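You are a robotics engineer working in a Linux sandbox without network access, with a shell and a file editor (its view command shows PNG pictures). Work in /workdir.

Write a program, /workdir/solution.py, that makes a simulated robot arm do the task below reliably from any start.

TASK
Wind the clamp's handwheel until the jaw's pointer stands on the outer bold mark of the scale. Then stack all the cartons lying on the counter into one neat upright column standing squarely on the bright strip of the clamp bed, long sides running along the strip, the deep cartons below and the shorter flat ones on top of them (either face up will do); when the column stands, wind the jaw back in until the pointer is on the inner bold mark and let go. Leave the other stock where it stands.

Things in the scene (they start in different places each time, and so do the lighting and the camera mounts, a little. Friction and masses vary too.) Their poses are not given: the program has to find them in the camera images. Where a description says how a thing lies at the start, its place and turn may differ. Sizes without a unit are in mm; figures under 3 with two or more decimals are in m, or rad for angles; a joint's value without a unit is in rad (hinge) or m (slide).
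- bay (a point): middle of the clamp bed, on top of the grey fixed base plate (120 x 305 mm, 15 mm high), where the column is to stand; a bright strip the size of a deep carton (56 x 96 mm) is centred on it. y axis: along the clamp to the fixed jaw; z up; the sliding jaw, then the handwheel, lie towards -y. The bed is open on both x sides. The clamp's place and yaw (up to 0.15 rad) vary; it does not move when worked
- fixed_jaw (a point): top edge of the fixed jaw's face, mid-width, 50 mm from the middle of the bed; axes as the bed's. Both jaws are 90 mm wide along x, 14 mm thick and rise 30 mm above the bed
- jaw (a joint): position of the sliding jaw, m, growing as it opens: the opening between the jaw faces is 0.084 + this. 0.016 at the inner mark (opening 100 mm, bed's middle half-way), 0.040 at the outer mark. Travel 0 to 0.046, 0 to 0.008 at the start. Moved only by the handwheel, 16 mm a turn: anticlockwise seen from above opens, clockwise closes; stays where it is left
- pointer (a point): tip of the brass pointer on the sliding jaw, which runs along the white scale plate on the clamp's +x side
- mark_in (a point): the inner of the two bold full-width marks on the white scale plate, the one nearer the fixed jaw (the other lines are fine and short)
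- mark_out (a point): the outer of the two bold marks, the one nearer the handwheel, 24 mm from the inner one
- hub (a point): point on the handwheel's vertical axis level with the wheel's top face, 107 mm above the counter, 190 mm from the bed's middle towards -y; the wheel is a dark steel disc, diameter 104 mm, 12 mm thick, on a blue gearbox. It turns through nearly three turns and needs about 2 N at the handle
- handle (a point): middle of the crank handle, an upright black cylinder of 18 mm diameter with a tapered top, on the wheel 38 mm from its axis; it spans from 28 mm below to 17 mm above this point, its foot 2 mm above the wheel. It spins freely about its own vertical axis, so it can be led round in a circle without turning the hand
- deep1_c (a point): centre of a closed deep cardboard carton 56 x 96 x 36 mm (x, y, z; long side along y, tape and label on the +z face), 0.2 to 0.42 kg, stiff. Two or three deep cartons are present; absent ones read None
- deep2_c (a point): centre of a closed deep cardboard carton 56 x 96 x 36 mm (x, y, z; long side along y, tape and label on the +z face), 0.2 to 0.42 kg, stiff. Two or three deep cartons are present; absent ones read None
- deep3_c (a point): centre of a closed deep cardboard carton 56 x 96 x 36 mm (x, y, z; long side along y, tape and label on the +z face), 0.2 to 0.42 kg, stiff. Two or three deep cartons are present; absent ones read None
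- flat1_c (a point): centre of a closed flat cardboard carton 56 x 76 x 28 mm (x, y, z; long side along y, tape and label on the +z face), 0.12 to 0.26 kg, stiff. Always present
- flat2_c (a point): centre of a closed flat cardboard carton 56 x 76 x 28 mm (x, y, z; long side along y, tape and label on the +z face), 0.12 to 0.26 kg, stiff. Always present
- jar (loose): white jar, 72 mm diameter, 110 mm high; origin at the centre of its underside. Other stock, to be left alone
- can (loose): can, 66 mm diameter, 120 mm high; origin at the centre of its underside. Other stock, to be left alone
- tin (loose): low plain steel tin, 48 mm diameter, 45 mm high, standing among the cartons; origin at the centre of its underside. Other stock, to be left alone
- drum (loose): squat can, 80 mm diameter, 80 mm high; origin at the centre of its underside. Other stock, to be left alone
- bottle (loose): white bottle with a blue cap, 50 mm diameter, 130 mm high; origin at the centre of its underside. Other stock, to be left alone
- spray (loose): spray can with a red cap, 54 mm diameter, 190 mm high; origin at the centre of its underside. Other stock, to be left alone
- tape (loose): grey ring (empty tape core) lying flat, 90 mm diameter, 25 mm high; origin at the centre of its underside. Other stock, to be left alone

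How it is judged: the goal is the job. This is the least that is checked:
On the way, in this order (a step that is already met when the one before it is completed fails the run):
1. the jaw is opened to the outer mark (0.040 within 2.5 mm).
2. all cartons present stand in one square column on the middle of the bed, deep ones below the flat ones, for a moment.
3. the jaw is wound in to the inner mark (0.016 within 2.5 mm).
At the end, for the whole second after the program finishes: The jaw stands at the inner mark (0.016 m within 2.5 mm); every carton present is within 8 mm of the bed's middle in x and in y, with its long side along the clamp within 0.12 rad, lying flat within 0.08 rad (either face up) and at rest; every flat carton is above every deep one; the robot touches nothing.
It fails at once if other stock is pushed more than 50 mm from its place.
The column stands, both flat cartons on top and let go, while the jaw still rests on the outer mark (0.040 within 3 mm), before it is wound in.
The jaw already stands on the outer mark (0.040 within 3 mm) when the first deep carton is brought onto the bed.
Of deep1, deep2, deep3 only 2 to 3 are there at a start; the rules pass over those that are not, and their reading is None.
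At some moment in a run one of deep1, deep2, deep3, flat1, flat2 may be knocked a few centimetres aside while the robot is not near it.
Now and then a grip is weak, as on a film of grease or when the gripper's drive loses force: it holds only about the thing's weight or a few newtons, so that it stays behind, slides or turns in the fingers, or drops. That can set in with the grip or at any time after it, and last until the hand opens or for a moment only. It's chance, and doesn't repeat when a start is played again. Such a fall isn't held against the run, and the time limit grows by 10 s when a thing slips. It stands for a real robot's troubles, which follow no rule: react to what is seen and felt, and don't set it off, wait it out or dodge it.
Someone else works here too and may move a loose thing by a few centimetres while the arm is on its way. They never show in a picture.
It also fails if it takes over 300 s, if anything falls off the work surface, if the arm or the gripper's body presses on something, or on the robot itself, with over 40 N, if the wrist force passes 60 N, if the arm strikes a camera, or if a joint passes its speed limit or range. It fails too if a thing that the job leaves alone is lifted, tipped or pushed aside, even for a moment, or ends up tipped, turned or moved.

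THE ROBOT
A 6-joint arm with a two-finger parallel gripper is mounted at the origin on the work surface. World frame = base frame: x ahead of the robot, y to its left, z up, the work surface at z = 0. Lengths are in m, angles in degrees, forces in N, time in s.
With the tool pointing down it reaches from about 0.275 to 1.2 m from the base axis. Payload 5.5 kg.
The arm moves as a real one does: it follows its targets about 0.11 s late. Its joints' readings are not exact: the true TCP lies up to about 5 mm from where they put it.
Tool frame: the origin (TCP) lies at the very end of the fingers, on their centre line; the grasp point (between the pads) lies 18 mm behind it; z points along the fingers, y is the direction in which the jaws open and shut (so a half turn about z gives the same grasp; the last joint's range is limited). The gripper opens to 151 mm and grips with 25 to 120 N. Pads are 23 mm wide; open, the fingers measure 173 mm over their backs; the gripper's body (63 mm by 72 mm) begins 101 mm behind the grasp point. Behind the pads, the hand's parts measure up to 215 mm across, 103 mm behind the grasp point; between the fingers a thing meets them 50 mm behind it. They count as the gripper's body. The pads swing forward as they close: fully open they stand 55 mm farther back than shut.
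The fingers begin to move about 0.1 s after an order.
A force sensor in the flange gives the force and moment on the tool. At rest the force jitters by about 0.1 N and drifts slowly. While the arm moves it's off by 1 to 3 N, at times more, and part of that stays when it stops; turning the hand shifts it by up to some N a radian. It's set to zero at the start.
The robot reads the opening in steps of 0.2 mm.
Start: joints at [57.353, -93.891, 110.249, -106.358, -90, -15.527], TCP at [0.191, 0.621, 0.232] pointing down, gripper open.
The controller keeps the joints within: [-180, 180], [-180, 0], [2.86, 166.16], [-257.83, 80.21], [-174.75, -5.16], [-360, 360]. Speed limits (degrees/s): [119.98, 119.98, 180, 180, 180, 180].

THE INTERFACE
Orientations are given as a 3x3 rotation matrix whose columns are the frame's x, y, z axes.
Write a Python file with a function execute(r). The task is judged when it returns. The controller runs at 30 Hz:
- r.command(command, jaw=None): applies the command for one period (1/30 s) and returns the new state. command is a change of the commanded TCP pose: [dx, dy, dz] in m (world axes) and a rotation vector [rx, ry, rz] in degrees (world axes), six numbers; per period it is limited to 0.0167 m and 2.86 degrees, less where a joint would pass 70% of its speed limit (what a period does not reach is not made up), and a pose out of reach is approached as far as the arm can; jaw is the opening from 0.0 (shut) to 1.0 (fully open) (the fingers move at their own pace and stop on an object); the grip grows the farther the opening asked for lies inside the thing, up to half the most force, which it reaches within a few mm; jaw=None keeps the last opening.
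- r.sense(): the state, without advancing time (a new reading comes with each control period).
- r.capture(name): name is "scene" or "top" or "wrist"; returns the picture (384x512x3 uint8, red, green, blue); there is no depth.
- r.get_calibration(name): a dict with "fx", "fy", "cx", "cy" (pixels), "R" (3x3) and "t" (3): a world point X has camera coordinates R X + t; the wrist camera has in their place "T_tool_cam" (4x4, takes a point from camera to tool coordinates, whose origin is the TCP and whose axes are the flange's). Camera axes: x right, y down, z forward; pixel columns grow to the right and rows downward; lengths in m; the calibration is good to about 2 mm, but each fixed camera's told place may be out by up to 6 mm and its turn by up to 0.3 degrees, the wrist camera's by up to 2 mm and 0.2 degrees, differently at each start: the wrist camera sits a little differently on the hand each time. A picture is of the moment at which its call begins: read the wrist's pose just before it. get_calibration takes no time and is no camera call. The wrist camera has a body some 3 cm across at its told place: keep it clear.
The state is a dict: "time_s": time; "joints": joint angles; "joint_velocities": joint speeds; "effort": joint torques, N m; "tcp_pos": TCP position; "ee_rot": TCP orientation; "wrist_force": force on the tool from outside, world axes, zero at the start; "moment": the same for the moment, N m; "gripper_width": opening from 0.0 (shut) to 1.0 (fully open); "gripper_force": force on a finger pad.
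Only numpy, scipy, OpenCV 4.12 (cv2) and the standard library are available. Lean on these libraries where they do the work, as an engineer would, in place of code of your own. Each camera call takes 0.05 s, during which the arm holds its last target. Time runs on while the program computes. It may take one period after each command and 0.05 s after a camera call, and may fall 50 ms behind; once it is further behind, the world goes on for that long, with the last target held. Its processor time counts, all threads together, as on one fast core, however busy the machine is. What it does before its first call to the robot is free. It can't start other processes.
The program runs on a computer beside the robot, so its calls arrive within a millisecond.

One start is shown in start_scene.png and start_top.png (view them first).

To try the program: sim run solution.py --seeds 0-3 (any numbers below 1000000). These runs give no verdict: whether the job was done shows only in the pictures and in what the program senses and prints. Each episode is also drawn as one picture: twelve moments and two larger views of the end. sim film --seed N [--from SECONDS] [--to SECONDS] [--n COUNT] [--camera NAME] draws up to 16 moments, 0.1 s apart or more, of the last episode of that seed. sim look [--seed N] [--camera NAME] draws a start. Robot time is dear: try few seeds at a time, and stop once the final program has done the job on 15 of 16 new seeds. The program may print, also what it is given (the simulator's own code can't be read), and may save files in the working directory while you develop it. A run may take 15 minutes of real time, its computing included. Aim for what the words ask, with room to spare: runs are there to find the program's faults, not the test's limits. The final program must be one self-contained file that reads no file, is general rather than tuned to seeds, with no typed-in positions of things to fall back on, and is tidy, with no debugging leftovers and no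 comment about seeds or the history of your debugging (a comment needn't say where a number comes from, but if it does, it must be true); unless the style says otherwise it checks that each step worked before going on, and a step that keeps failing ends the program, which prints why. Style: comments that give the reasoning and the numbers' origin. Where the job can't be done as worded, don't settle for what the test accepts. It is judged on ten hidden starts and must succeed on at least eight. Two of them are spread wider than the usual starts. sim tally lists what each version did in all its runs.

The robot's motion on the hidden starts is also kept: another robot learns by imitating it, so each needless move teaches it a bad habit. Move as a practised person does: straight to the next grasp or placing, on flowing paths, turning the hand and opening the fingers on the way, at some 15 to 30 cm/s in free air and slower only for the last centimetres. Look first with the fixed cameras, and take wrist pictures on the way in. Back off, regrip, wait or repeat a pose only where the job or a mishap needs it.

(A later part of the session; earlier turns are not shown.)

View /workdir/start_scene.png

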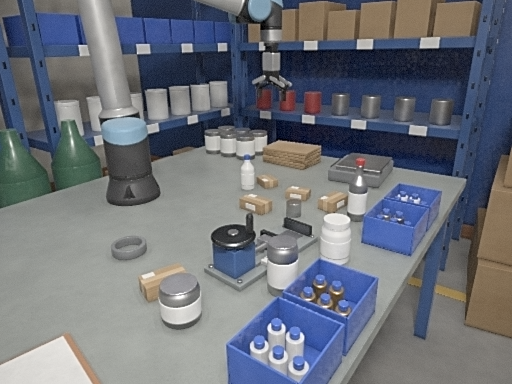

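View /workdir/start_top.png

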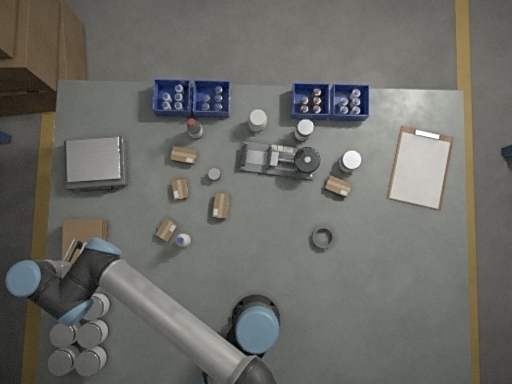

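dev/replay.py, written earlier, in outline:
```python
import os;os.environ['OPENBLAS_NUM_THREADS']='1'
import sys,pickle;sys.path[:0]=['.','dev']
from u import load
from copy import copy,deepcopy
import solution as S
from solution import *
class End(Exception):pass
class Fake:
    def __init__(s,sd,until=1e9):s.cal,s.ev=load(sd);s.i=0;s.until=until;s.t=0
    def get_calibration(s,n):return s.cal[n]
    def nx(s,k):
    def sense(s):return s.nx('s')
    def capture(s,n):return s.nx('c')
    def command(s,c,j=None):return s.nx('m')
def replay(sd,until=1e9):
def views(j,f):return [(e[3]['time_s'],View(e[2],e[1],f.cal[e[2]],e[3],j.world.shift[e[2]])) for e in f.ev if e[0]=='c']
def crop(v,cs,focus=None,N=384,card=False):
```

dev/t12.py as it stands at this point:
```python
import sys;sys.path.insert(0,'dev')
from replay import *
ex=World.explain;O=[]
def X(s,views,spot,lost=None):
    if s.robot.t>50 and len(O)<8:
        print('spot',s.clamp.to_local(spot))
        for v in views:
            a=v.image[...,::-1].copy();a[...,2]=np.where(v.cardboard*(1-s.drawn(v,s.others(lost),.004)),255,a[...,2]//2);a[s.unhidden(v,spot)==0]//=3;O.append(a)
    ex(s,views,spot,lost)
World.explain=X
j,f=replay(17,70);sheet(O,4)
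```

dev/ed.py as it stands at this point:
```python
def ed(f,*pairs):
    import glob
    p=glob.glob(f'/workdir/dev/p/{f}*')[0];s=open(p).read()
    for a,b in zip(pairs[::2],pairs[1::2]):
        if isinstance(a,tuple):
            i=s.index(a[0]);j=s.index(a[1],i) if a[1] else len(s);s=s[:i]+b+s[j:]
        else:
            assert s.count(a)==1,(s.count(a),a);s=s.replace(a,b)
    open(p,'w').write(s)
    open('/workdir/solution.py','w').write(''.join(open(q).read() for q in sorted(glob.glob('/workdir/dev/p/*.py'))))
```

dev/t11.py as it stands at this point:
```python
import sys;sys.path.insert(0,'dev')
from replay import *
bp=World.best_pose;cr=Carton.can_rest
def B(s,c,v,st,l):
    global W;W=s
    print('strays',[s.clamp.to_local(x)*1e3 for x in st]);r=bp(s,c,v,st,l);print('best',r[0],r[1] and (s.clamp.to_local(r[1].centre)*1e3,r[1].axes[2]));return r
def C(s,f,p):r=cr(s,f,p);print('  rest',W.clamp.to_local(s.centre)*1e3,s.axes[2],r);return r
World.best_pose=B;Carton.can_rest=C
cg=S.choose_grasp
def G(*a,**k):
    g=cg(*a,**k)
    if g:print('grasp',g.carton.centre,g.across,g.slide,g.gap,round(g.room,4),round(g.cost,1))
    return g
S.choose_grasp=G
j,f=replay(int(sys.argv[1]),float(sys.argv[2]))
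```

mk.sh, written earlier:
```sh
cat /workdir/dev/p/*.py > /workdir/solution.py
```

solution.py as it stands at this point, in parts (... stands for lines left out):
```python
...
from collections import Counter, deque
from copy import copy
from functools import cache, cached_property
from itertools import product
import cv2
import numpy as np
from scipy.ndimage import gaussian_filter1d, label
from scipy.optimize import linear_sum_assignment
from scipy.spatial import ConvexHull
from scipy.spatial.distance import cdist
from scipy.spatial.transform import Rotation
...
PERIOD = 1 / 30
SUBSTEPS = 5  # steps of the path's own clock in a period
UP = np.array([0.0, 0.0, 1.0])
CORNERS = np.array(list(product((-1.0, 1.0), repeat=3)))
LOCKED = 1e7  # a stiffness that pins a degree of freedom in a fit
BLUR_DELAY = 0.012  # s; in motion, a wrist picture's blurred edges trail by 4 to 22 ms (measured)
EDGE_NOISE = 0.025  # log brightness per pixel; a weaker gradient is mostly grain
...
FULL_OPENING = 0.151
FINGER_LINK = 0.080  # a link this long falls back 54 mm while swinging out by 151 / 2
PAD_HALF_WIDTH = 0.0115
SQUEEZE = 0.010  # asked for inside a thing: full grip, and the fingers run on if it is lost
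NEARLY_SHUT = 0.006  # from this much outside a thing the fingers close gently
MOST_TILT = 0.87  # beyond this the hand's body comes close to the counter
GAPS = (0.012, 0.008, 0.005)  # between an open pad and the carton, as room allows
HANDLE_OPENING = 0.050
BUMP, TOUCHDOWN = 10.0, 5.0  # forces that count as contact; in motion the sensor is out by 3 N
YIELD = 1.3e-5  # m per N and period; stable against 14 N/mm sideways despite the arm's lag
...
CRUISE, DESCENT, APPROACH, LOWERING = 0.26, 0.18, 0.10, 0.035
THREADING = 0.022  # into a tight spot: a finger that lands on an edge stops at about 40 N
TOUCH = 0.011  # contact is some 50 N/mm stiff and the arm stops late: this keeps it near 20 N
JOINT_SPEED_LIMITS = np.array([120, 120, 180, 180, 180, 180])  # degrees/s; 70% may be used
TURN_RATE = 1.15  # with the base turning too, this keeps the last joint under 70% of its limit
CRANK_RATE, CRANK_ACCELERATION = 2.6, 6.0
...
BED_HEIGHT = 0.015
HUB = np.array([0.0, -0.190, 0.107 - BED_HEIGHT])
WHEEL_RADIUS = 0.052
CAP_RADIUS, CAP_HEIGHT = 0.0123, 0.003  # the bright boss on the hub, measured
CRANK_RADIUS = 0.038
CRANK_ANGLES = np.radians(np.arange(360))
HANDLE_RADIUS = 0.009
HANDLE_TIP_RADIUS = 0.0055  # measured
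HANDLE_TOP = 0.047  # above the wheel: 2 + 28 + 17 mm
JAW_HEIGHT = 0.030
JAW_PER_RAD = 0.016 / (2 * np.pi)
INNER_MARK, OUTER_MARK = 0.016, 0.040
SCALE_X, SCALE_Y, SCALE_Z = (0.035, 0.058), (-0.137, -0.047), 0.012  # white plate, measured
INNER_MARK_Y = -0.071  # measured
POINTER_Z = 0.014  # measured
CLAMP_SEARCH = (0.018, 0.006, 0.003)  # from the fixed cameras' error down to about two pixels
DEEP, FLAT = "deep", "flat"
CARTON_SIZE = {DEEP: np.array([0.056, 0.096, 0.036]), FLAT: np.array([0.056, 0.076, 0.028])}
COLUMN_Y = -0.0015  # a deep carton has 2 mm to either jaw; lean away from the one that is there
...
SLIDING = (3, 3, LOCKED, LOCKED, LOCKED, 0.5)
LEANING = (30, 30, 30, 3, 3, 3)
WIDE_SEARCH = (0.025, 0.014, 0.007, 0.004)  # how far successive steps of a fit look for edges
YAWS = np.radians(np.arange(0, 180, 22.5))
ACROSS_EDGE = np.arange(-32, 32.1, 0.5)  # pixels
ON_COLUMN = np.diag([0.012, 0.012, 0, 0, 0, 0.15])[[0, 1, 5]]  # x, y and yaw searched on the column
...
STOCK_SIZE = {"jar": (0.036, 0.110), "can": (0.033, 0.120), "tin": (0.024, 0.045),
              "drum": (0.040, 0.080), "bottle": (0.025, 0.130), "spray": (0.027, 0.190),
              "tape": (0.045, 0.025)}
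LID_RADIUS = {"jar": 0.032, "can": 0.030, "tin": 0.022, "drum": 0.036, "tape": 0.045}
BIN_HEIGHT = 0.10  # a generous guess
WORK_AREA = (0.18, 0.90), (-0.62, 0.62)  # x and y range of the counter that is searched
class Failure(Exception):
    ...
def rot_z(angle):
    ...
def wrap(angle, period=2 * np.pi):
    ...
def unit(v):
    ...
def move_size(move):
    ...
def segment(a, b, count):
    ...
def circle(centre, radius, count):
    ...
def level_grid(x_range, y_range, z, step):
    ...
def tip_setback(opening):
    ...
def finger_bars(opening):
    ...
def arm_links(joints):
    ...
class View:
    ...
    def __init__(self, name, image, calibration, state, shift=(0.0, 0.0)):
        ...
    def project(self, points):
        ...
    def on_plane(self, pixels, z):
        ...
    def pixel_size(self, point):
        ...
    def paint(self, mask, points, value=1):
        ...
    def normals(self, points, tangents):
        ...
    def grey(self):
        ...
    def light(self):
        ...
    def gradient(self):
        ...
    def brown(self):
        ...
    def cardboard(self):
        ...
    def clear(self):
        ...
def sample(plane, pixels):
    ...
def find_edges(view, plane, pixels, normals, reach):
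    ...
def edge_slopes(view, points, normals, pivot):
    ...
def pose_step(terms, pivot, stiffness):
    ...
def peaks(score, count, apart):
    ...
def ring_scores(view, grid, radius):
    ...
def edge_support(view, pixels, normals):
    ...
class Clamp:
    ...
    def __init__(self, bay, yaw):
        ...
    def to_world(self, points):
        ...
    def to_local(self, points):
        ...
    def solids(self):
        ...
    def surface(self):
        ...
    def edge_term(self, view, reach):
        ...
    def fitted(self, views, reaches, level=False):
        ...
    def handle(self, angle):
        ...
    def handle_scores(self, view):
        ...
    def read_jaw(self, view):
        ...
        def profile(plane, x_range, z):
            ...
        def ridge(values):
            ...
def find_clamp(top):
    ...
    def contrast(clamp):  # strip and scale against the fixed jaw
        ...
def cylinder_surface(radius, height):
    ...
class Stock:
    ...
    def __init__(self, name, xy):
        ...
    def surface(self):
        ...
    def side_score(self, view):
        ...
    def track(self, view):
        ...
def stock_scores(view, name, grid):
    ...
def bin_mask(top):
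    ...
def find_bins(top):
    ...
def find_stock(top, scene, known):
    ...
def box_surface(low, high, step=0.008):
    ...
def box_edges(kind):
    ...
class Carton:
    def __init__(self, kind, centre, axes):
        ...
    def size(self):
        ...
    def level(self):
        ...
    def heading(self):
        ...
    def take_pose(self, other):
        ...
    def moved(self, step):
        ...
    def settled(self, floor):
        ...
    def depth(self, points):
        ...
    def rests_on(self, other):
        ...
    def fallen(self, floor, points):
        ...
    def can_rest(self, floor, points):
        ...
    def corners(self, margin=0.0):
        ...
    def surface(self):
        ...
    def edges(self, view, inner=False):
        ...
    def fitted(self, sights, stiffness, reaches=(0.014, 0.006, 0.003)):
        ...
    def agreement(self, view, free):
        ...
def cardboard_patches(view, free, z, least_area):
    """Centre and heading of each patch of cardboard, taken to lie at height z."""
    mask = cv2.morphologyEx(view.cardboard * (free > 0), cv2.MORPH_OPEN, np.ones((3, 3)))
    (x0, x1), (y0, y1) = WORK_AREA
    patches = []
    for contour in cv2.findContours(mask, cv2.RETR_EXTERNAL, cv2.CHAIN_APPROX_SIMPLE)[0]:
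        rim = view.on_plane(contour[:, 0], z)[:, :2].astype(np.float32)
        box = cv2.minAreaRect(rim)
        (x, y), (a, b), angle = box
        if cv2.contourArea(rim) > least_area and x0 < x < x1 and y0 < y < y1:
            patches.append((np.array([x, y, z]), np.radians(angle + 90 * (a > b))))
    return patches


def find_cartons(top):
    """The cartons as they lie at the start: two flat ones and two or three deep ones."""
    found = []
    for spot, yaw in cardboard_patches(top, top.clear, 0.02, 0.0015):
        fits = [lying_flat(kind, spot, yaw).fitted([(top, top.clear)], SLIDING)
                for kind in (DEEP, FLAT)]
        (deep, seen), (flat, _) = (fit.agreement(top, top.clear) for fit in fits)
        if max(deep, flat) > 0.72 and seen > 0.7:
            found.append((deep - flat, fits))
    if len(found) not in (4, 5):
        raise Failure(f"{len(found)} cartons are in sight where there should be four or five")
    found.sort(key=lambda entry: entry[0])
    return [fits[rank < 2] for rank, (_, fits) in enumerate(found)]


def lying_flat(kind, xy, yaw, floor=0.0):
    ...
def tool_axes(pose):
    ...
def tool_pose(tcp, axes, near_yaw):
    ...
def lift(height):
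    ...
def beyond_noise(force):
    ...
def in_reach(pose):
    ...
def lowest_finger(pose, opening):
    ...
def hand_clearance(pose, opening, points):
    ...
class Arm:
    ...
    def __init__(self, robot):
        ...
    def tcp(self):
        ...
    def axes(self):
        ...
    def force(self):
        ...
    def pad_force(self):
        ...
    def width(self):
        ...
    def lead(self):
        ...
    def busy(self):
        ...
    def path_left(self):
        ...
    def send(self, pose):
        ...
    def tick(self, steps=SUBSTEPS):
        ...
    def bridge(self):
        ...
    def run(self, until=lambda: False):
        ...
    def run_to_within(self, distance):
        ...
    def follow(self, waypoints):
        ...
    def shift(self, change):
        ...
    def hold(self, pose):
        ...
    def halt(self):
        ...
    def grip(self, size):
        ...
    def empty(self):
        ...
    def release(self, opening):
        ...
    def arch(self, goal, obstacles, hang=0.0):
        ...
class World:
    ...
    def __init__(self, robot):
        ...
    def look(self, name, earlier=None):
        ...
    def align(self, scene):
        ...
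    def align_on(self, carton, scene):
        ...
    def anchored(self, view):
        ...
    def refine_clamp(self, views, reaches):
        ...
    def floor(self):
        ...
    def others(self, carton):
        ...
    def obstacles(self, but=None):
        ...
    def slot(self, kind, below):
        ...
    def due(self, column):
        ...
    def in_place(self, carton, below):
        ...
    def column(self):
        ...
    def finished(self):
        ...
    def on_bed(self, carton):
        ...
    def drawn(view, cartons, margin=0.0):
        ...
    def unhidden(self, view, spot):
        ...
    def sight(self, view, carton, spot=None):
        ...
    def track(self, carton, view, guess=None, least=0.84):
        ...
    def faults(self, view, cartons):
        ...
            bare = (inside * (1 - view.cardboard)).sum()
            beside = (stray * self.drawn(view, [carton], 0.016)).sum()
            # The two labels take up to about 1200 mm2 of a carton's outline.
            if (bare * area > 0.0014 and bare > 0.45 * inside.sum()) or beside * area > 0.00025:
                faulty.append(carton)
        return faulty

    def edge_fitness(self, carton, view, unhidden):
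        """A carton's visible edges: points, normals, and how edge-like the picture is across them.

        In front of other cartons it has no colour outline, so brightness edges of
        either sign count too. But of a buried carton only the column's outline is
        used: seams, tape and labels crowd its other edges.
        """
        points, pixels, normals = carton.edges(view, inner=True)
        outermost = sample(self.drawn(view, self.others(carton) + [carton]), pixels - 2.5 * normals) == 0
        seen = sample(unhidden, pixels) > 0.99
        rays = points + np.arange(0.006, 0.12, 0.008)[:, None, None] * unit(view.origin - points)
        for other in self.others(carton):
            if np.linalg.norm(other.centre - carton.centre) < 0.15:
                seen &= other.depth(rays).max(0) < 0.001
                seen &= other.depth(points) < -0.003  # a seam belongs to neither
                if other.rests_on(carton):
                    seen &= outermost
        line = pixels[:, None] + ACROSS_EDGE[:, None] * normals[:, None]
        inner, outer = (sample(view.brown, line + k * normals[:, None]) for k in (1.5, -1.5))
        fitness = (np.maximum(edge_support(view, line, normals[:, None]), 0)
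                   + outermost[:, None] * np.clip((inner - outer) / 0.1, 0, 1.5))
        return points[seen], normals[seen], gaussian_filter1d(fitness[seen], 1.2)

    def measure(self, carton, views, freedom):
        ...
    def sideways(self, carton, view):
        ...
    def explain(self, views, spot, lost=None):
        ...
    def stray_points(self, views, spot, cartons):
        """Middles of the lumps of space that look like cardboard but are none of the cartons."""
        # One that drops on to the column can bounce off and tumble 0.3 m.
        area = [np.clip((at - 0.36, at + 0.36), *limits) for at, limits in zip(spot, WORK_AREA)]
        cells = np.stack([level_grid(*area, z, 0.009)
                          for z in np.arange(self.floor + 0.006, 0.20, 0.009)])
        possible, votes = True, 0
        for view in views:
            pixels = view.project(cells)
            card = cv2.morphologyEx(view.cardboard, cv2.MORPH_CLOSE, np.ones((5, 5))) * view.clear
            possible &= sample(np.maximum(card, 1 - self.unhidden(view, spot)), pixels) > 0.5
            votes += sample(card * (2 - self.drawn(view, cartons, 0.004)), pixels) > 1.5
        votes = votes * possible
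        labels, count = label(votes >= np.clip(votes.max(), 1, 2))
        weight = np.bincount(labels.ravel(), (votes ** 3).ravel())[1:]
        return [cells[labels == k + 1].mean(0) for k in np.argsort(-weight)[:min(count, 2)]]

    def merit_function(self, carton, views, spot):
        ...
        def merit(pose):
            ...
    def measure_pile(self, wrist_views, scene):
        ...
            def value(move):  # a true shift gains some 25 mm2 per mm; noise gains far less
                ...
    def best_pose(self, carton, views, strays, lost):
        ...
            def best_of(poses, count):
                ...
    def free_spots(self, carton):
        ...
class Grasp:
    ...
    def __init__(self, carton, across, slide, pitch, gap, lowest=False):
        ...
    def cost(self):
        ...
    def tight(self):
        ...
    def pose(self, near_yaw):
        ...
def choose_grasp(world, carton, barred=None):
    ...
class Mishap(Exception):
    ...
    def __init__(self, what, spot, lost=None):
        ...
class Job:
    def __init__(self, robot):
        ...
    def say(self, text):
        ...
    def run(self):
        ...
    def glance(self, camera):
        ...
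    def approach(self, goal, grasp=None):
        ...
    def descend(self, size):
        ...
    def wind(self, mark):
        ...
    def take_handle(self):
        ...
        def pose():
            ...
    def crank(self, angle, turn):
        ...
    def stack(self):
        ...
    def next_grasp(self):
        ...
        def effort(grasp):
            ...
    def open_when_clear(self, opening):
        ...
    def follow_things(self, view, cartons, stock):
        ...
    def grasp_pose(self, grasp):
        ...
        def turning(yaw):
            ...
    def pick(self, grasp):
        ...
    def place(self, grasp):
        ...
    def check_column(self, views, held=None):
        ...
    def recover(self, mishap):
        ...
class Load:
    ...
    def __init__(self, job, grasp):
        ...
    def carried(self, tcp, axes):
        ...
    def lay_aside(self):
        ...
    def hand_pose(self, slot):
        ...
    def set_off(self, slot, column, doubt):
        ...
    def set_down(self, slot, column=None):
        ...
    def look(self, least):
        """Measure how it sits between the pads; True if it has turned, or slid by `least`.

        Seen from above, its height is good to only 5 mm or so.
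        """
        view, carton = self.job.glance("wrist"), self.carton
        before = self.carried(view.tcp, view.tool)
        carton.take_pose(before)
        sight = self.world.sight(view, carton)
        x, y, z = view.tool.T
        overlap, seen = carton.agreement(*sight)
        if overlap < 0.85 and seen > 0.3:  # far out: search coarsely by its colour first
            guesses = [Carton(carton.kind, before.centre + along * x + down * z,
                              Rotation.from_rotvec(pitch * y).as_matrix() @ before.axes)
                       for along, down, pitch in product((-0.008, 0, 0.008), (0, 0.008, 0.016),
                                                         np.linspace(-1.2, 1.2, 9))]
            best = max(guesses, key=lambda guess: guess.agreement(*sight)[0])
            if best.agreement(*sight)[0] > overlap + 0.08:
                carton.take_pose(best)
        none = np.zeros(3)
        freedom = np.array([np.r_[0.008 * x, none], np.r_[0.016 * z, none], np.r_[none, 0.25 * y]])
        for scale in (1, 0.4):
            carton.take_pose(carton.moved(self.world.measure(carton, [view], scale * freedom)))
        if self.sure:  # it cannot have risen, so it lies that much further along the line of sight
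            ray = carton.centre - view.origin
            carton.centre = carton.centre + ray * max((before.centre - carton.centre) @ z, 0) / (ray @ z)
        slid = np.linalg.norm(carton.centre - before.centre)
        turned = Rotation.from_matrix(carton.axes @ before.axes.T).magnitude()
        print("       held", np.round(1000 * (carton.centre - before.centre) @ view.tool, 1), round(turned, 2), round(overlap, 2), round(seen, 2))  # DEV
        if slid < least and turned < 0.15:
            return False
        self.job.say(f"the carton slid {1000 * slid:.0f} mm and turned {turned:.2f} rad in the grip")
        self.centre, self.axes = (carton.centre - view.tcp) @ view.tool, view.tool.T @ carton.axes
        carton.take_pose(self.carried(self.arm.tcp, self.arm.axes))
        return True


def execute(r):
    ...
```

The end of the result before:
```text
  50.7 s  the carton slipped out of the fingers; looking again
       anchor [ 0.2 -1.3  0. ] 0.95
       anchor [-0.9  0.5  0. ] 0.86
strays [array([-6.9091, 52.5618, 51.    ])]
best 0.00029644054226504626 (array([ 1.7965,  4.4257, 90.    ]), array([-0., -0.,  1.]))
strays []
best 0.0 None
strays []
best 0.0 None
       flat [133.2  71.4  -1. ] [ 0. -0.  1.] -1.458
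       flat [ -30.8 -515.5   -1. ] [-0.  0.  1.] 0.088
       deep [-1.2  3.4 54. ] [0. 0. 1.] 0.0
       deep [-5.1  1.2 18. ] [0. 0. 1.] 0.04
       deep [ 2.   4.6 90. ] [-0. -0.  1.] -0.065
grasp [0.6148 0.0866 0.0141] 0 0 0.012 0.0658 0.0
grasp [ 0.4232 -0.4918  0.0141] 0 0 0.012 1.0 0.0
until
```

```bash
cd /workdir; cat > dev/t12.py <<'E'
import sys;sys.path.insert(0,'dev')
from replay import *
ex=World.explain;O=[]
def X(s,views,spot,lost=None):
    if s.robot.t>50:
        p=views[1].on_plane([830-512,147],.03);print(p,s.clamp.to_local(p))
        for v in views:
            q=v.project(p[None]);print(q,sample(v.cardboard,q),sample(v.clear,q),sample(s.unhidden(v,spot),q))
    ex(s,views,spot,lost)
World.explain=X
j,f=replay(17,57)
E
python3 dev/t12.py | tail -12
```

```text
       anchor [-0.9  0.5  0. ] 0.86
[ 0.7189 -0.0314  0.03  ] [ 0.2428 -0.0416  0.0149]
[[163.3439 -95.1925]] [0] [0.] [0.]
[[318. 147.]] [1] [1.] [1.]
[[301.3661 240.0687]] [1] [1.] [1.]
[[272.7117 142.7268]] [0] [0.] [0.]
       flat [133.2  71.4  -1. ] [ 0. -0.  1.] -1.458
       flat [ -30.8 -515.5   -1. ] [-0.  0.  1.] 0.088
       deep [-1.2  3.4 54. ] [0. 0. 1.] 0.0
       deep [-5.1  1.2 18. ] [0. 0. 1.] 0.04
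       deep [ 2.   4.6 90. ] [-0. -0.  1.] -0.065
until
```

```bash
cd /workdir/dev; python3 - <<'E'
from ed import ed
ed('60','sample(np.maximum(card, 1 - self.unhidden(view, spot)), pixels) > 0.5','sample((1 - card) * self.unhidden(view, spot), pixels) < 0.5')
E
cd ..; python3 dev/t11.py 17 57 | sed -n '/^  17.6/,$p' | grep -v 'rest\|held';python3 dev/t11.py 19 90 | grep  'stray\|best\|diverg'; python3 dev/t11.py 17 57 | sed -n '/^  50.7/,$p' | grep rest | head -30
```

```text
  17.6 s  the carton slipped out of the fingers; looking again
       anchor [-1.2 -2.6  0. ] 0.95
       anchor [ 1.8 -2.2  0. ] 0.94
strays [array([-13.4429,  63.6363,  46.475 ])]
best 1.0041397153150908 (array([-9.058 , 66.5999, 48.    ]), array([-0., -0.,  1.]))
       flat [133.2  71.4  -1. ] [ 0. -0.  1.] -1.458
       flat [ -30.8 -515.5   -1. ] [-0.  0.  1.] 0.088
       deep [-12.6 440.9   3. ] [0. 0. 1.] 0.814
       deep [-9.1 66.6 48. ] [-0. -0.  1.] -0.557
       deep [123.7 290.8   3. ] [0. 0. 1.] -0.35
grasp [0.4725 0.0886 0.0631] 0 0 0.012 0.0114 0.0
       touch 0.1
  25.8 s  deep carton set on the column
       wrist [-0.  -1.5 18. ] []
grasp [0.4868 0.4627 0.0181] 0 0 0.012 1.0 0.0
grasp [0.6158 0.3063 0.0181] 0 0 0.008 0.0085 2.8
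       scene [-0.  -1.5 18. ] []
  32.7 s  the carton slid 12 mm and turned 0.02 rad in the grip
  32.9 s  the carton slid 16 mm and turned 0.09 rad in the grip
       scene [-0.  -1.5 18. ] []
  33.2 s  the carton slipped out of the fingers; looking again
       anchor [-0.1 -1.1  0. ] 0.81
       anchor [ 1.9 -1.4  0. ] 0.95
strays [array([117.8932, 149.3719,  12.1835]), array([111.9676, 160.6554, 136.4862])]
best 1.0048723165366023 (array([118.6471, 151.4748,  13.4694]), array([-0.4976, -0.0089,  0.8674]))
       flat [133.2  71.4  -1. ] [ 0. -0.  1.] -1.458
       flat [ -30.8 -515.5   -1. ] [-0.  0.  1.] 0.088
       deep [-12.6 440.9   3. ] [0. 0. 1.] 0.814
       deep [ 0.  -1.6 18. ] [0. 0. 1.] -0.0
       deep [118.6 151.5  13.5] [-0.5  -0.01  0.87] -0.59
grasp [0.4868 0.4627 0.0181] 0 0 0.012 1.0 0.0
grasp [0.6041 0.1673 0.0286] 1 -0.01 0.012 0.008 6.6
       scene [ 0.  -1.6 18. ] []
       scene [ 0.  -1.6 18. ] []
       touch 0.1
  43.8 s  deep carton set on the column
       wrist [-0.  -1.5 54. ] []
grasp [0.6041 0.1673 0.0286] 1 -0.01 0.012 0.008 6.6
grasp [0.606  0.1666 0.0286] 1 -0.01 0.012 0.0067 7.8
grasp [0.6061 0.1673 0.0286] 1 -0.01 0.012 0.0067 7.8
       scene [-0.  -1.5 54. ] []
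  50.3 s  the carton slid 26 mm and turned 1.20 rad in the grip
  50.3 s  the carton has turned too far in the fingers; putting the carton down
  50.7 s  the carton slipped out of the fingers; looking again
       anchor [ 0.2 -1.3  0. ] 0.95
       anchor [-0.9  0.5  0. ] 0.86
strays [array([242.2152, -46.7909,  11.156 ]), array([-6.9091, 52.5624, 51.    ])]
best 0.00401804630223065 (array([242.7506, -45.2199,   3.    ]), array([0., 0., 1.]))
       flat [133.2  71.4  -1. ] [ 0. -0.  1.] -1.458
       flat [ -30.8 -515.5   -1. ] [-0.  0.  1.] 0.088
       deep [-4.9  5.8 54. ] [0. 0. 1.] 0.009
       deep [-4.1  1.2 18. ] [0. 0. 1.] 0.04
       deep [242.8 -45.2   3. ] [0. 0. 1.] -1.031
grasp [0.4738 0.0276 0.0691] 0 0 0.012 0.0181 0.0
until
strays [array([12.3744,  2.1777, 19.9973]), array([ -3.0531, -11.4113, 110.25  ])]
best 1.0042591895352195 (array([ 8.9683, -1.3845, 18.    ]), array([ 0., -0.,  1.]))
strays [array([-95.3728,  93.8538,  13.6427]), array([ 347.0476, -213.5793,   49.5   ])]
best 1.0046192858917706 (array([-99.2902,  93.565 ,   3.    ]), array([ 0., -0.,  1.]))
strays [array([-17.5046, 149.4549,   9.7888]), array([-19.4282, 117.1819,  94.5   ])]
best 1.0031782610396107 (array([-17.6518, 154.4172,  -1.    ]), array([ 0., -0.,  1.]))
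strays [array([-105.365 ,  130.8974,   20.3514]), array([-54.0371, 100.823 , 148.5   ])]
best 1.001054480846977 (array([-105.6341,  130.8941,   13.    ]), array([-1.    ,  0.    , -0.0001]))
  rest [ -3.2136  -1.3229 102.6678] [-0.9311 -0.0002  0.3646] True
  rest [  4.065    3.5691 102.6678] [-0.9311 -0.0002  0.3646] True
  rest [109.8791 -34.2662 102.6678] [-0.9311 -0.0002  0.3646] False
  rest [144.0437 -28.6037 102.6678] [-0.9311 -0.0002  0.3646] False
  rest [243.2346 -53.7865 102.6678] [-0.9311 -0.0002  0.3646] False
  rest [242.7835 -45.2648   3.    ] [ 0. -0.  1.] True
  rest [242.7506 -45.2199   3.    ] [0. 0. 1.] True
  rest [242.7835 -45.2648   3.    ] [ 0. -0.  1.] True
  rest [242.7506 -45.2199   3.    ] [0. 0. 1.] True
```

```bash
cd /workdir; cat dev/t2.py | head -30; ls dev/looks | wc -l
```

```text
import sys,pickle,time;sys.path[:0]=['.','dev']
from solution import *
np.set_printoptions(precision=2,suppress=True,linewidth=150)
cal,log=pickle.load(open('dev/probe.pkl','rb'));P={}
class No:  # no registered side picture for the look images
    pass
Stock.side_score=lambda s,v:0
for sd in range(80):
    v=View('top',cv2.imread(f'dev/looks/top_{sd}.png')[...,::-1].copy(),cal['top'],log[0][2])
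    try:
        c=find_clamp(v);cs=find_cartons(v);st=find_stock(v,None,[c.surface()]+[x.corners() for x in cs])
    except Failure as e: print(sd,e);continue
    for s in st:P.setdefault(s.name,[]).append([*s.xy,sd])
    P.setdefault('clamp',[]).append([*c.bay[:2],sd])
    for x in cs:P.setdefault('carton',[]).append([*x.centre[:2],sd])
for k,v in P.items():
    v=np.array(v);d=np.linalg.norm(v[:,:2]-np.median(v[:,:2],0),axis=1);print(k,len(v),v.min(0)[:2],v.max(0)[:2],v[d>.2,2] if k!='carton' else '')
cal,log,tr=pickle.load(open('dev/f1.pkl','rb'))
for p,s in tr[:8]+tr[55:66]+tr[-10:]:print('%.3f'%s['time_s'],(p[1]*1000).round(2),(s['tcp_pos'][1]*1000).round(2),s['wrist_force'])
104
```

```bash
cd /workdir; cat > dev/t13.py <<'E'
import sys,pickle,time;sys.path[:0]=['.','dev']
from solution import *
np.set_printoptions(precision=3,suppress=True,linewidth=150)
cal,log=pickle.load(open('dev/probe.pkl','rb'));A=[];G=[]
for sd in range(80):
    top=View('top',cv2.imread(f'dev/looks/top_{sd}.png')[...,::-1].copy(),cal['top'],log[0][2])
    for spot, yaw in cardboard_patches(top, top.clear, 0.02, 0.0015):
        fits = [lying_flat(kind, spot, yaw).fitted([(top, top.clear)], SLIDING) for kind in (DEEP, FLAT)]
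        (deep, seen), (flat, _) = (fit.agreement(top, top.clear) for fit in fits);A.append([max(deep,flat),abs(deep-flat),seen,*spot[:2],sd])
    cs=find_cartons(top);G.append(min(cdist(a.surface(),b.surface()).min() for a in cs for b in cs if a is not b))
A=np.array(A);A=A[A[:,0].argsort()];print(A[:25]);print(np.sort(A[A[:,0]>.72,1])[:8],np.sort(G)[:8])
E
python3 dev/t13.py; python3 dev/t2.py | head -10
```

```text
[[ 0.204  0.009  1.024  0.659 -0.557 76.   ]
 [ 0.206  0.002  1.017  0.633 -0.563 31.   ]
 [ 0.209  0.005  1.021  0.637 -0.562 26.   ]
 [ 0.213  0.021  1.025  0.691 -0.563 70.   ]
 [ 0.218  0.007  1.025  0.652 -0.561 60.   ]
 [ 0.22   0.004  1.026  0.624 -0.554 51.   ]
 [ 0.22   0.008  1.014  0.638 -0.576 23.   ]
 [ 0.221  0.002  1.026  0.649 -0.549  1.   ]
 [ 0.221  0.     1.022  0.616 -0.583 28.   ]
 [ 0.222  0.003  1.022  0.649 -0.559 50.   ]
 [ 0.223  0.005  1.03   0.62  -0.567 67.   ]
 [ 0.223  0.009  1.012  0.604 -0.598 72.   ]
 [ 0.223  0.009  1.023  0.67  -0.545 56.   ]
 [ 0.223  0.005  1.016  0.62  -0.558 74.   ]
 [ 0.223  0.     1.015  0.643 -0.588 38.   ]
 [ 0.225  0.002  1.023  0.645 -0.561 62.   ]
 [ 0.226  0.001  1.024  0.624 -0.568  4.   ]
 [ 0.226  0.007  1.025  0.647 -0.576 44.   ]
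 [ 0.226  0.009  1.013  0.651 -0.569 13.   ]
 [ 0.227  0.003  1.025  0.641 -0.577 30.   ]
 [ 0.228  0.     1.023  0.64  -0.578 48.   ]
 [ 0.229  0.026  1.017  0.67  -0.575 32.   ]
 [ 0.229  0.009  1.018  0.638 -0.586 37.   ]
 [ 0.23   0.005  1.029  0.668 -0.585 47.   ]
 [ 0.23   0.001  1.03   0.649 -0.57  27.   ]]
[0.016 0.026 0.038 0.045 0.046 0.047 0.049 0.051] [0.025 0.026 0.027 0.027 0.029 0.03  0.03  0.031]
bottle 80 [0.23 0.19] [0.5  0.45] []
spray 80 [0.68 0.2 ] [0.78 0.37] []
jar 80 [ 0.32 -0.29] [0.87 0.09] [43. 45. 51. 60.]
can 80 [ 0.69 -0.23] [0.89 0.02] [41.]
tin 80 [ 0.29 -0.28] [0.7  0.42] [10. 17. 37. 76.]
drum 80 [ 0.29 -0.51] [ 0.74 -0.26] [72.]
tape 80 [ 0.23 -0.46] [0.8  0.07] [17. 37. 43. 45. 51. 72.]
clamp 80 [ 0.43 -0.16] [0.68 0.11] []
carton 363 [ 0.33 -0.51] [0.73 0.49] 
0.133 621.02 621.21 [-0.09 -0.03 -0.02]
```

```bash
cd /workdir; cat >> dev/t13.py <<'E'
k=np.searchsorted(A[:,0],.72);print(A[k-5:k+8]);B=A[k:];print(B[B[:,1].argsort()[:4]])
E
python3 dev/t13.py | tail -17; grep -n 'WORK_AREA' solution.py
```

View /workdir/start_top.png

```text
[[ 0.51   0.096  1.024  0.751 -0.618 65.   ]
 [ 0.589  0.107  1.033  0.779 -0.582 20.   ]
 [ 0.59   0.001  1.028  0.756 -0.611 69.   ]
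 [ 0.597  0.046  1.021  0.738 -0.573 46.   ]
 [ 0.61   0.039  1.012  0.726 -0.591 12.   ]
 [ 0.818  0.052  1.009  0.467 -0.393 47.   ]
 [ 0.821  0.075  1.023  0.366  0.243  1.   ]
 [ 0.822  0.051  1.034  0.609  0.161 43.   ]
 [ 0.823  0.065  1.004  0.35   0.276 24.   ]
 [ 0.823  0.083  1.059  0.586  0.281 78.   ]
 [ 0.83   0.108  1.037  0.509  0.153 44.   ]
 [ 0.831  0.058  1.039  0.504  0.099 33.   ]
 [ 0.831  0.069  1.037  0.384  0.28  47.   ]]
[[ 0.857  0.016  1.04   0.435  0.386 50.   ]
 [ 0.846  0.026  1.015  0.642  0.289 24.   ]
 [ 0.868  0.038  1.049  0.434  0.254 59.   ]
 [ 0.836  0.045  1.01   0.535  0.239 43.   ]]
90:WORK_AREA = (0.18, 0.90), (-0.62, 0.62)  # x and y range of the counter that is searched
236:        counter = self.project(level_grid(*WORK_AREA, 0.0, 0.025))
466:    grid = level_grid(*WORK_AREA, HUB[2] + BED_HEIGHT, step)
561:    rims = level_grid(*WORK_AREA, BIN_HEIGHT, 0.01)
574:        grid = level_grid(*WORK_AREA, STOCK_SIZE[name][1], 0.003)
731:    (x0, x1), (y0, y1) = WORK_AREA
1247:        area = [np.clip((at - 0.36, at + 0.36), *limits) for at, limits in zip(spot, WORK_AREA)]
```

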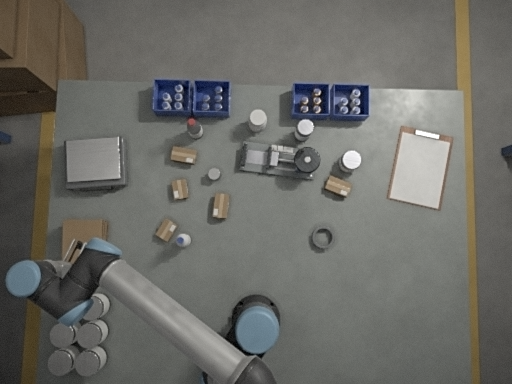

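```bash
cd /workdir/dev; python3 - <<'E'
from ed import ed
ed('40','''    mask = cv2.morphologyEx(view.cardboard * (free > 0), cv2.MORPH_OPEN, np.ones((3, 3)))
''','''    # Thin brown things, such as the clipboard's rim, must not join up with a carton.
    mask = cv2.morphologyEx(view.cardboard * (free > 0), cv2.MORPH_OPEN, np.ones((5, 5)))
''')
E
sed -i '/# DEV/d' p/*.py; cd ..; sh dev/mk.sh; python3 dev/t13.py | tail -18; python3 dev/t2.py | grep 'carton\|sight'; python3 -m pyflakes solution.py; awk 'length>100{print FILENAME":"FNR": "$0}' dev/p/*.py
python3 - <<'E'
import ast,re
s=open('/workdir/solution.py').read();t=ast.parse(s)
N=set()
for n in ast.walk(t):
    if isinstance(n,(ast.FunctionDef,ast.ClassDef)):N.add(n.name)
    if isinstance(n,ast.Name) and isinstance(n.ctx,ast.Store):N.add(n.id)
    if isinstance(n,ast.Attribute) and isinstance(n.ctx,ast.Store):N.add(n.attr)
    if isinstance(n,ast.alias):N.add(n.asname or n.name)
print([n for n in N if len(re.findall(r'\b%s\b'%n,s))<2])
for f in ast.walk(t):
    if isinstance(f,ast.FunctionDef):
        st={n.id for n in ast.walk(f) if isinstance(n,ast.Name) and isinstance(n.ctx,ast.Store)}|{a.arg for a in f.args.args};ld={n.id for n in ast.walk(f) if isinstance(n,ast.Name) and isinstance(n.ctx,ast.Load)}
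        if st-ld-{'_'}:print(f.name,st-ld-{'_'})
E
```

```text
37 3 cartons are in sight where there should be four or five
carton 357 [ 0.33 -0.51] [0.73 0.49] 
dev/p/60_world.py:38:             tints = view.brown[(self.drawn(view, self.cartons) * view.clear > 0) & (view.brown > 0.04)]
dev/p/60_world.py:144:         bodies += [self.clamp.to_world(np.where(CORNERS < 0, *box)) for box in self.clamp.solids()[1:]]
dev/p/60_world.py:146:             distances = np.linalg.norm(np.array([body.mean(0), spot])[:, :2] - view.origin[:2], axis=1)
dev/p/60_world.py:208:         outermost = sample(self.drawn(view, self.others(carton) + [carton]), pixels - 2.5 * normals) == 0
dev/p/60_world.py:234:             points, normals, fitness = self.edge_fitness(carton, view, self.unhidden(view, carton.centre))
dev/p/60_world.py:260:             doubtful.sort(key=lambda carton: self.merit_function(carton, views, carton.centre)(carton))
dev/p/60_world.py:293:                  * np.where(view.cardboard, view.clear, -self.unhidden(view, spot)) for view in views]
dev/p/60_world.py:351:             scores = np.array([fit.agreement(*sight) for fit in best_of(fits, 1) for sight in sights])
dev/p/60_world.py:413:         depth = (self.carton.size[2] / 2 - 0.007 - PAD_HALF_WIDTH * sin) / cos if cos > 0.5 else 0.005
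dev/p/70_job.py:55:             edge = min(grasp.carton.corners()[:, 2].max() - lowest_finger(goal, grasp.opening), 0.04)
dev/p/70_job.py:435:         """Plan the way to a slot, where it may touch down `doubt` early. Returns the hand's goal."""
dev/p/70_job.py:473:                 # That force is steady to a fraction of a newton unless the carton moves in the pads.
dev/p/70_job.py:477:                     arm.follow([(goal + lift(min(above, 0.003)), TOUCH), (goal - lift(0.012), TOUCH)])
dev/p/70_job.py:528:             carton.centre = carton.centre + ray * max((before.centre - carton.centre) @ z, 0) / (ray @ z)
dev/p/70_job.py:533:         self.job.say(f"the carton slid {1000 * slid:.0f} mm and turned {turned:.2f} rad in the grip")
['execute']
Traceback (most recent call last):
  File "/workdir/dev/t13.py", line 10, in <module>
    cs=find_cartons(top);G.append(min(cdist(a.surface(),b.surface()).min() for a in cs for b in cs if a is not b))
  File "/workdir/solution.py", line 753, in find_cartons
    raise Failure(f"{len(found)} cartons are in sight where there should be four or five")
solution.Failure: 3 cartons are in sight where there should be four or five
```

```bash
cd /workdir; cat > dev/t14.py <<'E'
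import sys,pickle,time;sys.path[:0]=['.','dev']
import solution as S
from solution import *
np.set_printoptions(precision=4,suppress=True,linewidth=150)
cal,log=pickle.load(open('dev/probe.pkl','rb'));O=[]
for thr,c,o in((.06,1,3),(.06,3,5),(.05,3,5),(.045,1,3),(.045,3,5)):
  A=[]
  for sd in range(80):
    top=View('top',cv2.imread(f'dev/looks/top_{sd}.png')[...,::-1].copy(),cal['top'],log[0][2]);top.least_brown=thr
    m=cv2.morphologyEx(cv2.morphologyEx(top.cardboard*(top.clear>0),cv2.MORPH_CLOSE,np.ones((c,c))),cv2.MORPH_OPEN,np.ones((o,o)))
    if sd==37 and c==1:O+=[top.image[100:300,120:400,::-1],np.repeat(top.cardboard[100:300,120:400,None]*255,3,2)]
    for k in cv2.findContours(m,0,2)[0]:
        rim=top.on_plane(k[:,0],.02)[:,:2].astype('f4');(x,y),(a,b),an=cv2.minAreaRect(rim);ar=cv2.contourArea(rim)
        if ar>.0004 and .18<x<.9 and abs(y)<.62:
            s=[lying_flat(kd,(x,y),np.radians(an+90*(a>b))).fitted([(top,top.clear)],SLIDING).agreement(top,top.clear)[0] for kd in(DEEP,FLAT)];A.append([max(s),ar,sd])
  A=np.array(A);T=A[A[:,0]>.72];print(thr,c,o,len(T),np.sort(T[:,0])[:4],np.sort(T[:,1])[:5],np.sort(A[A[:,0]<=.72,0])[-4:])
cv2.imwrite('dev/m.png',cv2.resize(np.hstack([O[0],O[1],O[3]]),None,fx=2.2,fy=2.2,interpolation=0))
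E
python3 dev/t14.py
```

View /workdir/dev/m.png

```text
0.06 1 3 363 [0.8182 0.821  0.8222 0.823 ] [0.0035 0.0037 0.0037 0.0037 0.0038] [0.5894 0.5896 0.5973 0.6103]
0.06 3 5 360 [0.7241 0.7368 0.7417 0.8101] [0.0034 0.0035 0.0035 0.0036 0.0036] [0.6598 0.6897 0.707  0.7122]
0.05 3 5 363 [0.7717 0.7889 0.7895 0.7937] [0.0037 0.004  0.0041 0.0041 0.0041] [0.6443 0.6447 0.6609 0.6648]
0.045 1 3 363 [0.7694 0.7698 0.7726 0.7733] [0.0043 0.0043 0.0044 0.0044 0.0044] [0.4815 0.4912 0.5131 0.5745]
0.045 3 5 363 [0.767  0.7677 0.7698 0.7733] [0.004  0.0041 0.0042 0.0042 0.0043] [0.6482 0.6499 0.6517 0.6583]
```

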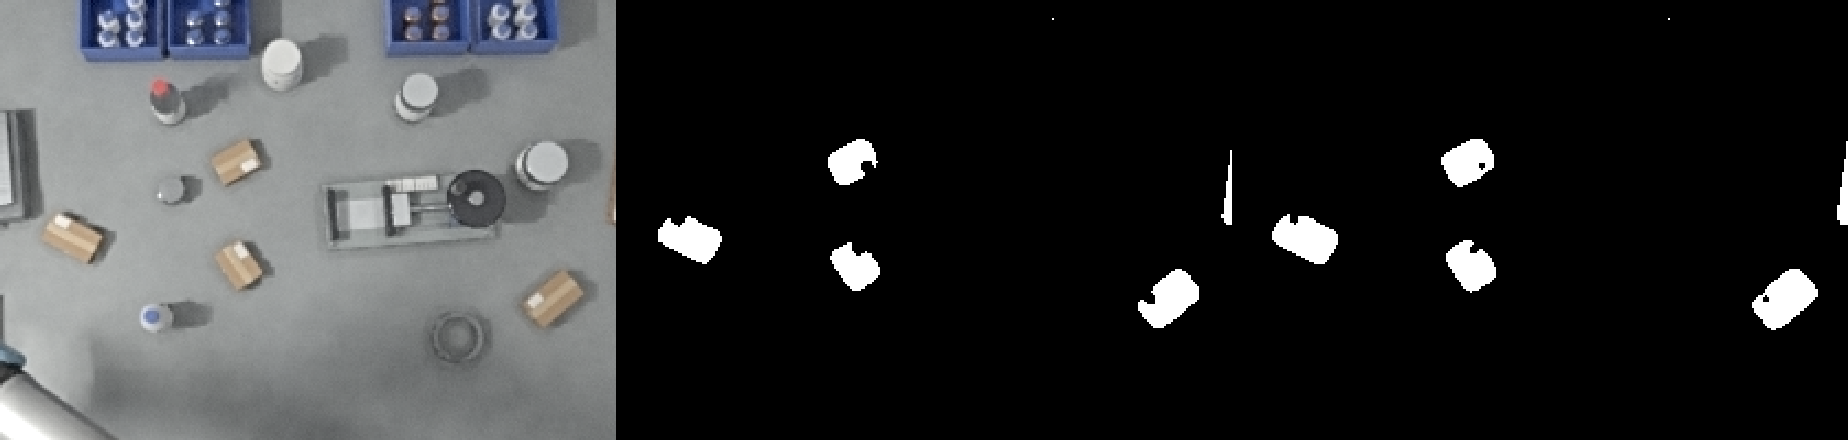

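```bash
cd /workdir/dev; python3 - <<'E'
from ed import ed
ed('40','''    # Thin brown things, such as the clipboard's rim, must not join up with a carton.
    mask = cv2.morphologyEx(view.cardboard * (free > 0), cv2.MORPH_OPEN, np.ones((5, 5)))
''','''    mask = cv2.morphologyEx(view.cardboard * (free > 0), cv2.MORPH_OPEN, np.ones((3, 3)))
''',
('''    found = []
    for spot, yaw in cardboard''','''    if len(found) not in'''),'''    sight, found = (top, top.clear), []
    for spot, yaw in cardboard_patches(*sight, 0.02, 0.0015):
        # A patch of so few pixels is roundish, so its heading is only a hint.
        fits = [max((lying_flat(kind, spot, yaw + turn).fitted([sight], SLIDING)
                     for turn in (0, -0.8, 0.8)), key=lambda fit: fit.agreement(*sight)[0])
                for kind in (DEEP, FLAT)]
        (deep, seen), (flat, _) = (fit.agreement(*sight) for fit in fits)
        if max(deep, flat) > 0.74 and seen > 0.7:  # cartons reach 0.82, the clipboard's rim 0.66
            found.append((deep - flat, fits))
''')
ed('60','''            tints = view.brown[(self.drawn(view, self.cartons) * view.clear > 0) & (view.brown > 0.04)]
''','''            tints = view.brown[self.drawn(view, self.cartons) * view.clear > 0]
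            tints = tints[tints > 0.04]
''','''        bodies += [self.clamp.to_world(np.where(CORNERS < 0, *box)) for box in self.clamp.solids()[1:]]
''','''        bodies += [self.clamp.to_world(np.where(CORNERS < 0, *box))
                   for box in self.clamp.solids()[1:]]
''','''            distances = np.linalg.norm(np.array([body.mean(0), spot])[:, :2] - view.origin[:2], axis=1)
            if distances[0] < distances[1] and''','''            to_body, to_spot = (np.linalg.norm((p - view.origin)[:2]) for p in (body.mean(0), spot))
            if to_body < to_spot and''',
'''        outermost = sample(self.drawn(view, self.others(carton) + [carton]), pixels - 2.5 * normals) == 0
''','''        outermost = sample(self.drawn(view, self.cartons), pixels - 2.5 * normals) == 0
''','''    def edge_fitness(self, carton, view, unhidden):''','''    def edge_fitness(self, carton, view):''',
'seen = sample(unhidden, pixels) > 0.99','seen = sample(self.unhidden(view, carton.centre), pixels) > 0.99',
'self.edge_fitness(carton, view, self.unhidden(view, carton.centre))','self.edge_fitness(carton, view)',
'key=lambda carton: self.merit_function(carton, views, carton.centre)(carton))','key=lambda c: self.merit_function(c, views, c.centre)(c))',
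'''-self.unhidden(view, spot)) for view in views]''','''-self.unhidden(view, spot))
                 for view in views]''',
'np.array([fit.agreement(*sight) for fit in best_of(fits, 1) for sight in sights])','np.array([fit.agreement(*s) for fit in best_of(fits, 1) for s in sights])',
'''        depth = (self.carton.size[2] / 2 - 0.007 - PAD_HALF_WIDTH * sin) / cos if cos > 0.5 else 0.005
''','''        depth = self.carton.size[2] / 2 - 0.007 - PAD_HALF_WIDTH * sin
        depth = depth / cos if cos > 0.5 else 0.005
''')
ed('70','''            edge = min(grasp.carton.corners()[:, 2].max() - lowest_finger(goal, grasp.opening), 0.04)
''','''            top = grasp.carton.corners()[:, 2].max()
            edge = min(top - lowest_finger(goal, grasp.opening), 0.04)
''',"early. Returns the hand's goal.","early; returns the goal.",
"That force is steady to a fraction of a newton unless the carton moves in the pads.","That force is steady to well under 1 N unless the carton moves in the pads.",
"TOUCH), (goal - lift(0.012), TOUCH)])\n                elif","TOUCH),\n                                (goal - lift(0.012), TOUCH)])\n                elif",
'''            ray = carton.centre - view.origin
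            carton.centre = carton.centre + ray * max((before.centre - carton.centre) @ z, 0) / (ray @ z)
''','''            ray, risen = carton.centre - view.origin, (before.centre - carton.centre) @ z
            carton.centre = carton.centre + ray * max(risen, 0) / (ray @ z)
''',"f\"the carton slid {1000 * slid:.0f} mm and turned {turned:.2f} rad in the grip\"","f\"the held carton slid {1000 * slid:.0f} mm and turned {turned:.2f} rad\"")
E
cd ..; sed -i 's/fits = \[lying_flat(kind, spot, yaw).fitted(\[(top, top.clear)\], SLIDING) for/fits = [max((lying_flat(kind, spot, yaw+t).fitted([(top, top.clear)], SLIDING) for t in (0,-.8,.8)),key=lambda f:f.agreement(top,top.clear)[0]) for/' dev/t13.py; python3 dev/t13.py | tail -18; python3 dev/t2.py | grep 'carton\|sight';awk 'length>100' solution.py
```

```text
[0.016 0.026 0.028 0.037 0.043 0.045 0.045 0.046] [0.025 0.026 0.027 0.027 0.029 0.03  0.03  0.03 ]
[[ 0.602  0.05   1.023  0.738 -0.573 46.   ]
 [ 0.606  0.016  1.017  0.756 -0.611 69.   ]
 [ 0.61   0.039  1.012  0.726 -0.591 12.   ]
 [ 0.615  0.132  1.033  0.779 -0.582 20.   ]
 [ 0.638  0.051  1.023  0.751 -0.618 65.   ]
 [ 0.818  0.052  1.009  0.467 -0.393 47.   ]
 [ 0.821  0.075  1.023  0.366  0.243  1.   ]
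 [ 0.822  0.051  1.034  0.609  0.161 43.   ]
 [ 0.823  0.065  1.004  0.35   0.276 24.   ]
 [ 0.823  0.083  1.059  0.586  0.281 78.   ]
 [ 0.83   0.108  1.037  0.509  0.153 44.   ]
 [ 0.831  0.058  1.039  0.504  0.099 33.   ]
 [ 0.831  0.069  1.037  0.384  0.28  47.   ]]
[[ 0.857  0.016  1.04   0.435  0.386 50.   ]
 [ 0.846  0.026  1.015  0.642  0.289 24.   ]
 [ 0.842  0.028  1.013  0.677  0.105  3.   ]
 [ 0.868  0.037  1.002  0.434  0.254 59.   ]]
carton 363 [ 0.33 -0.51] [0.73 0.49]
```

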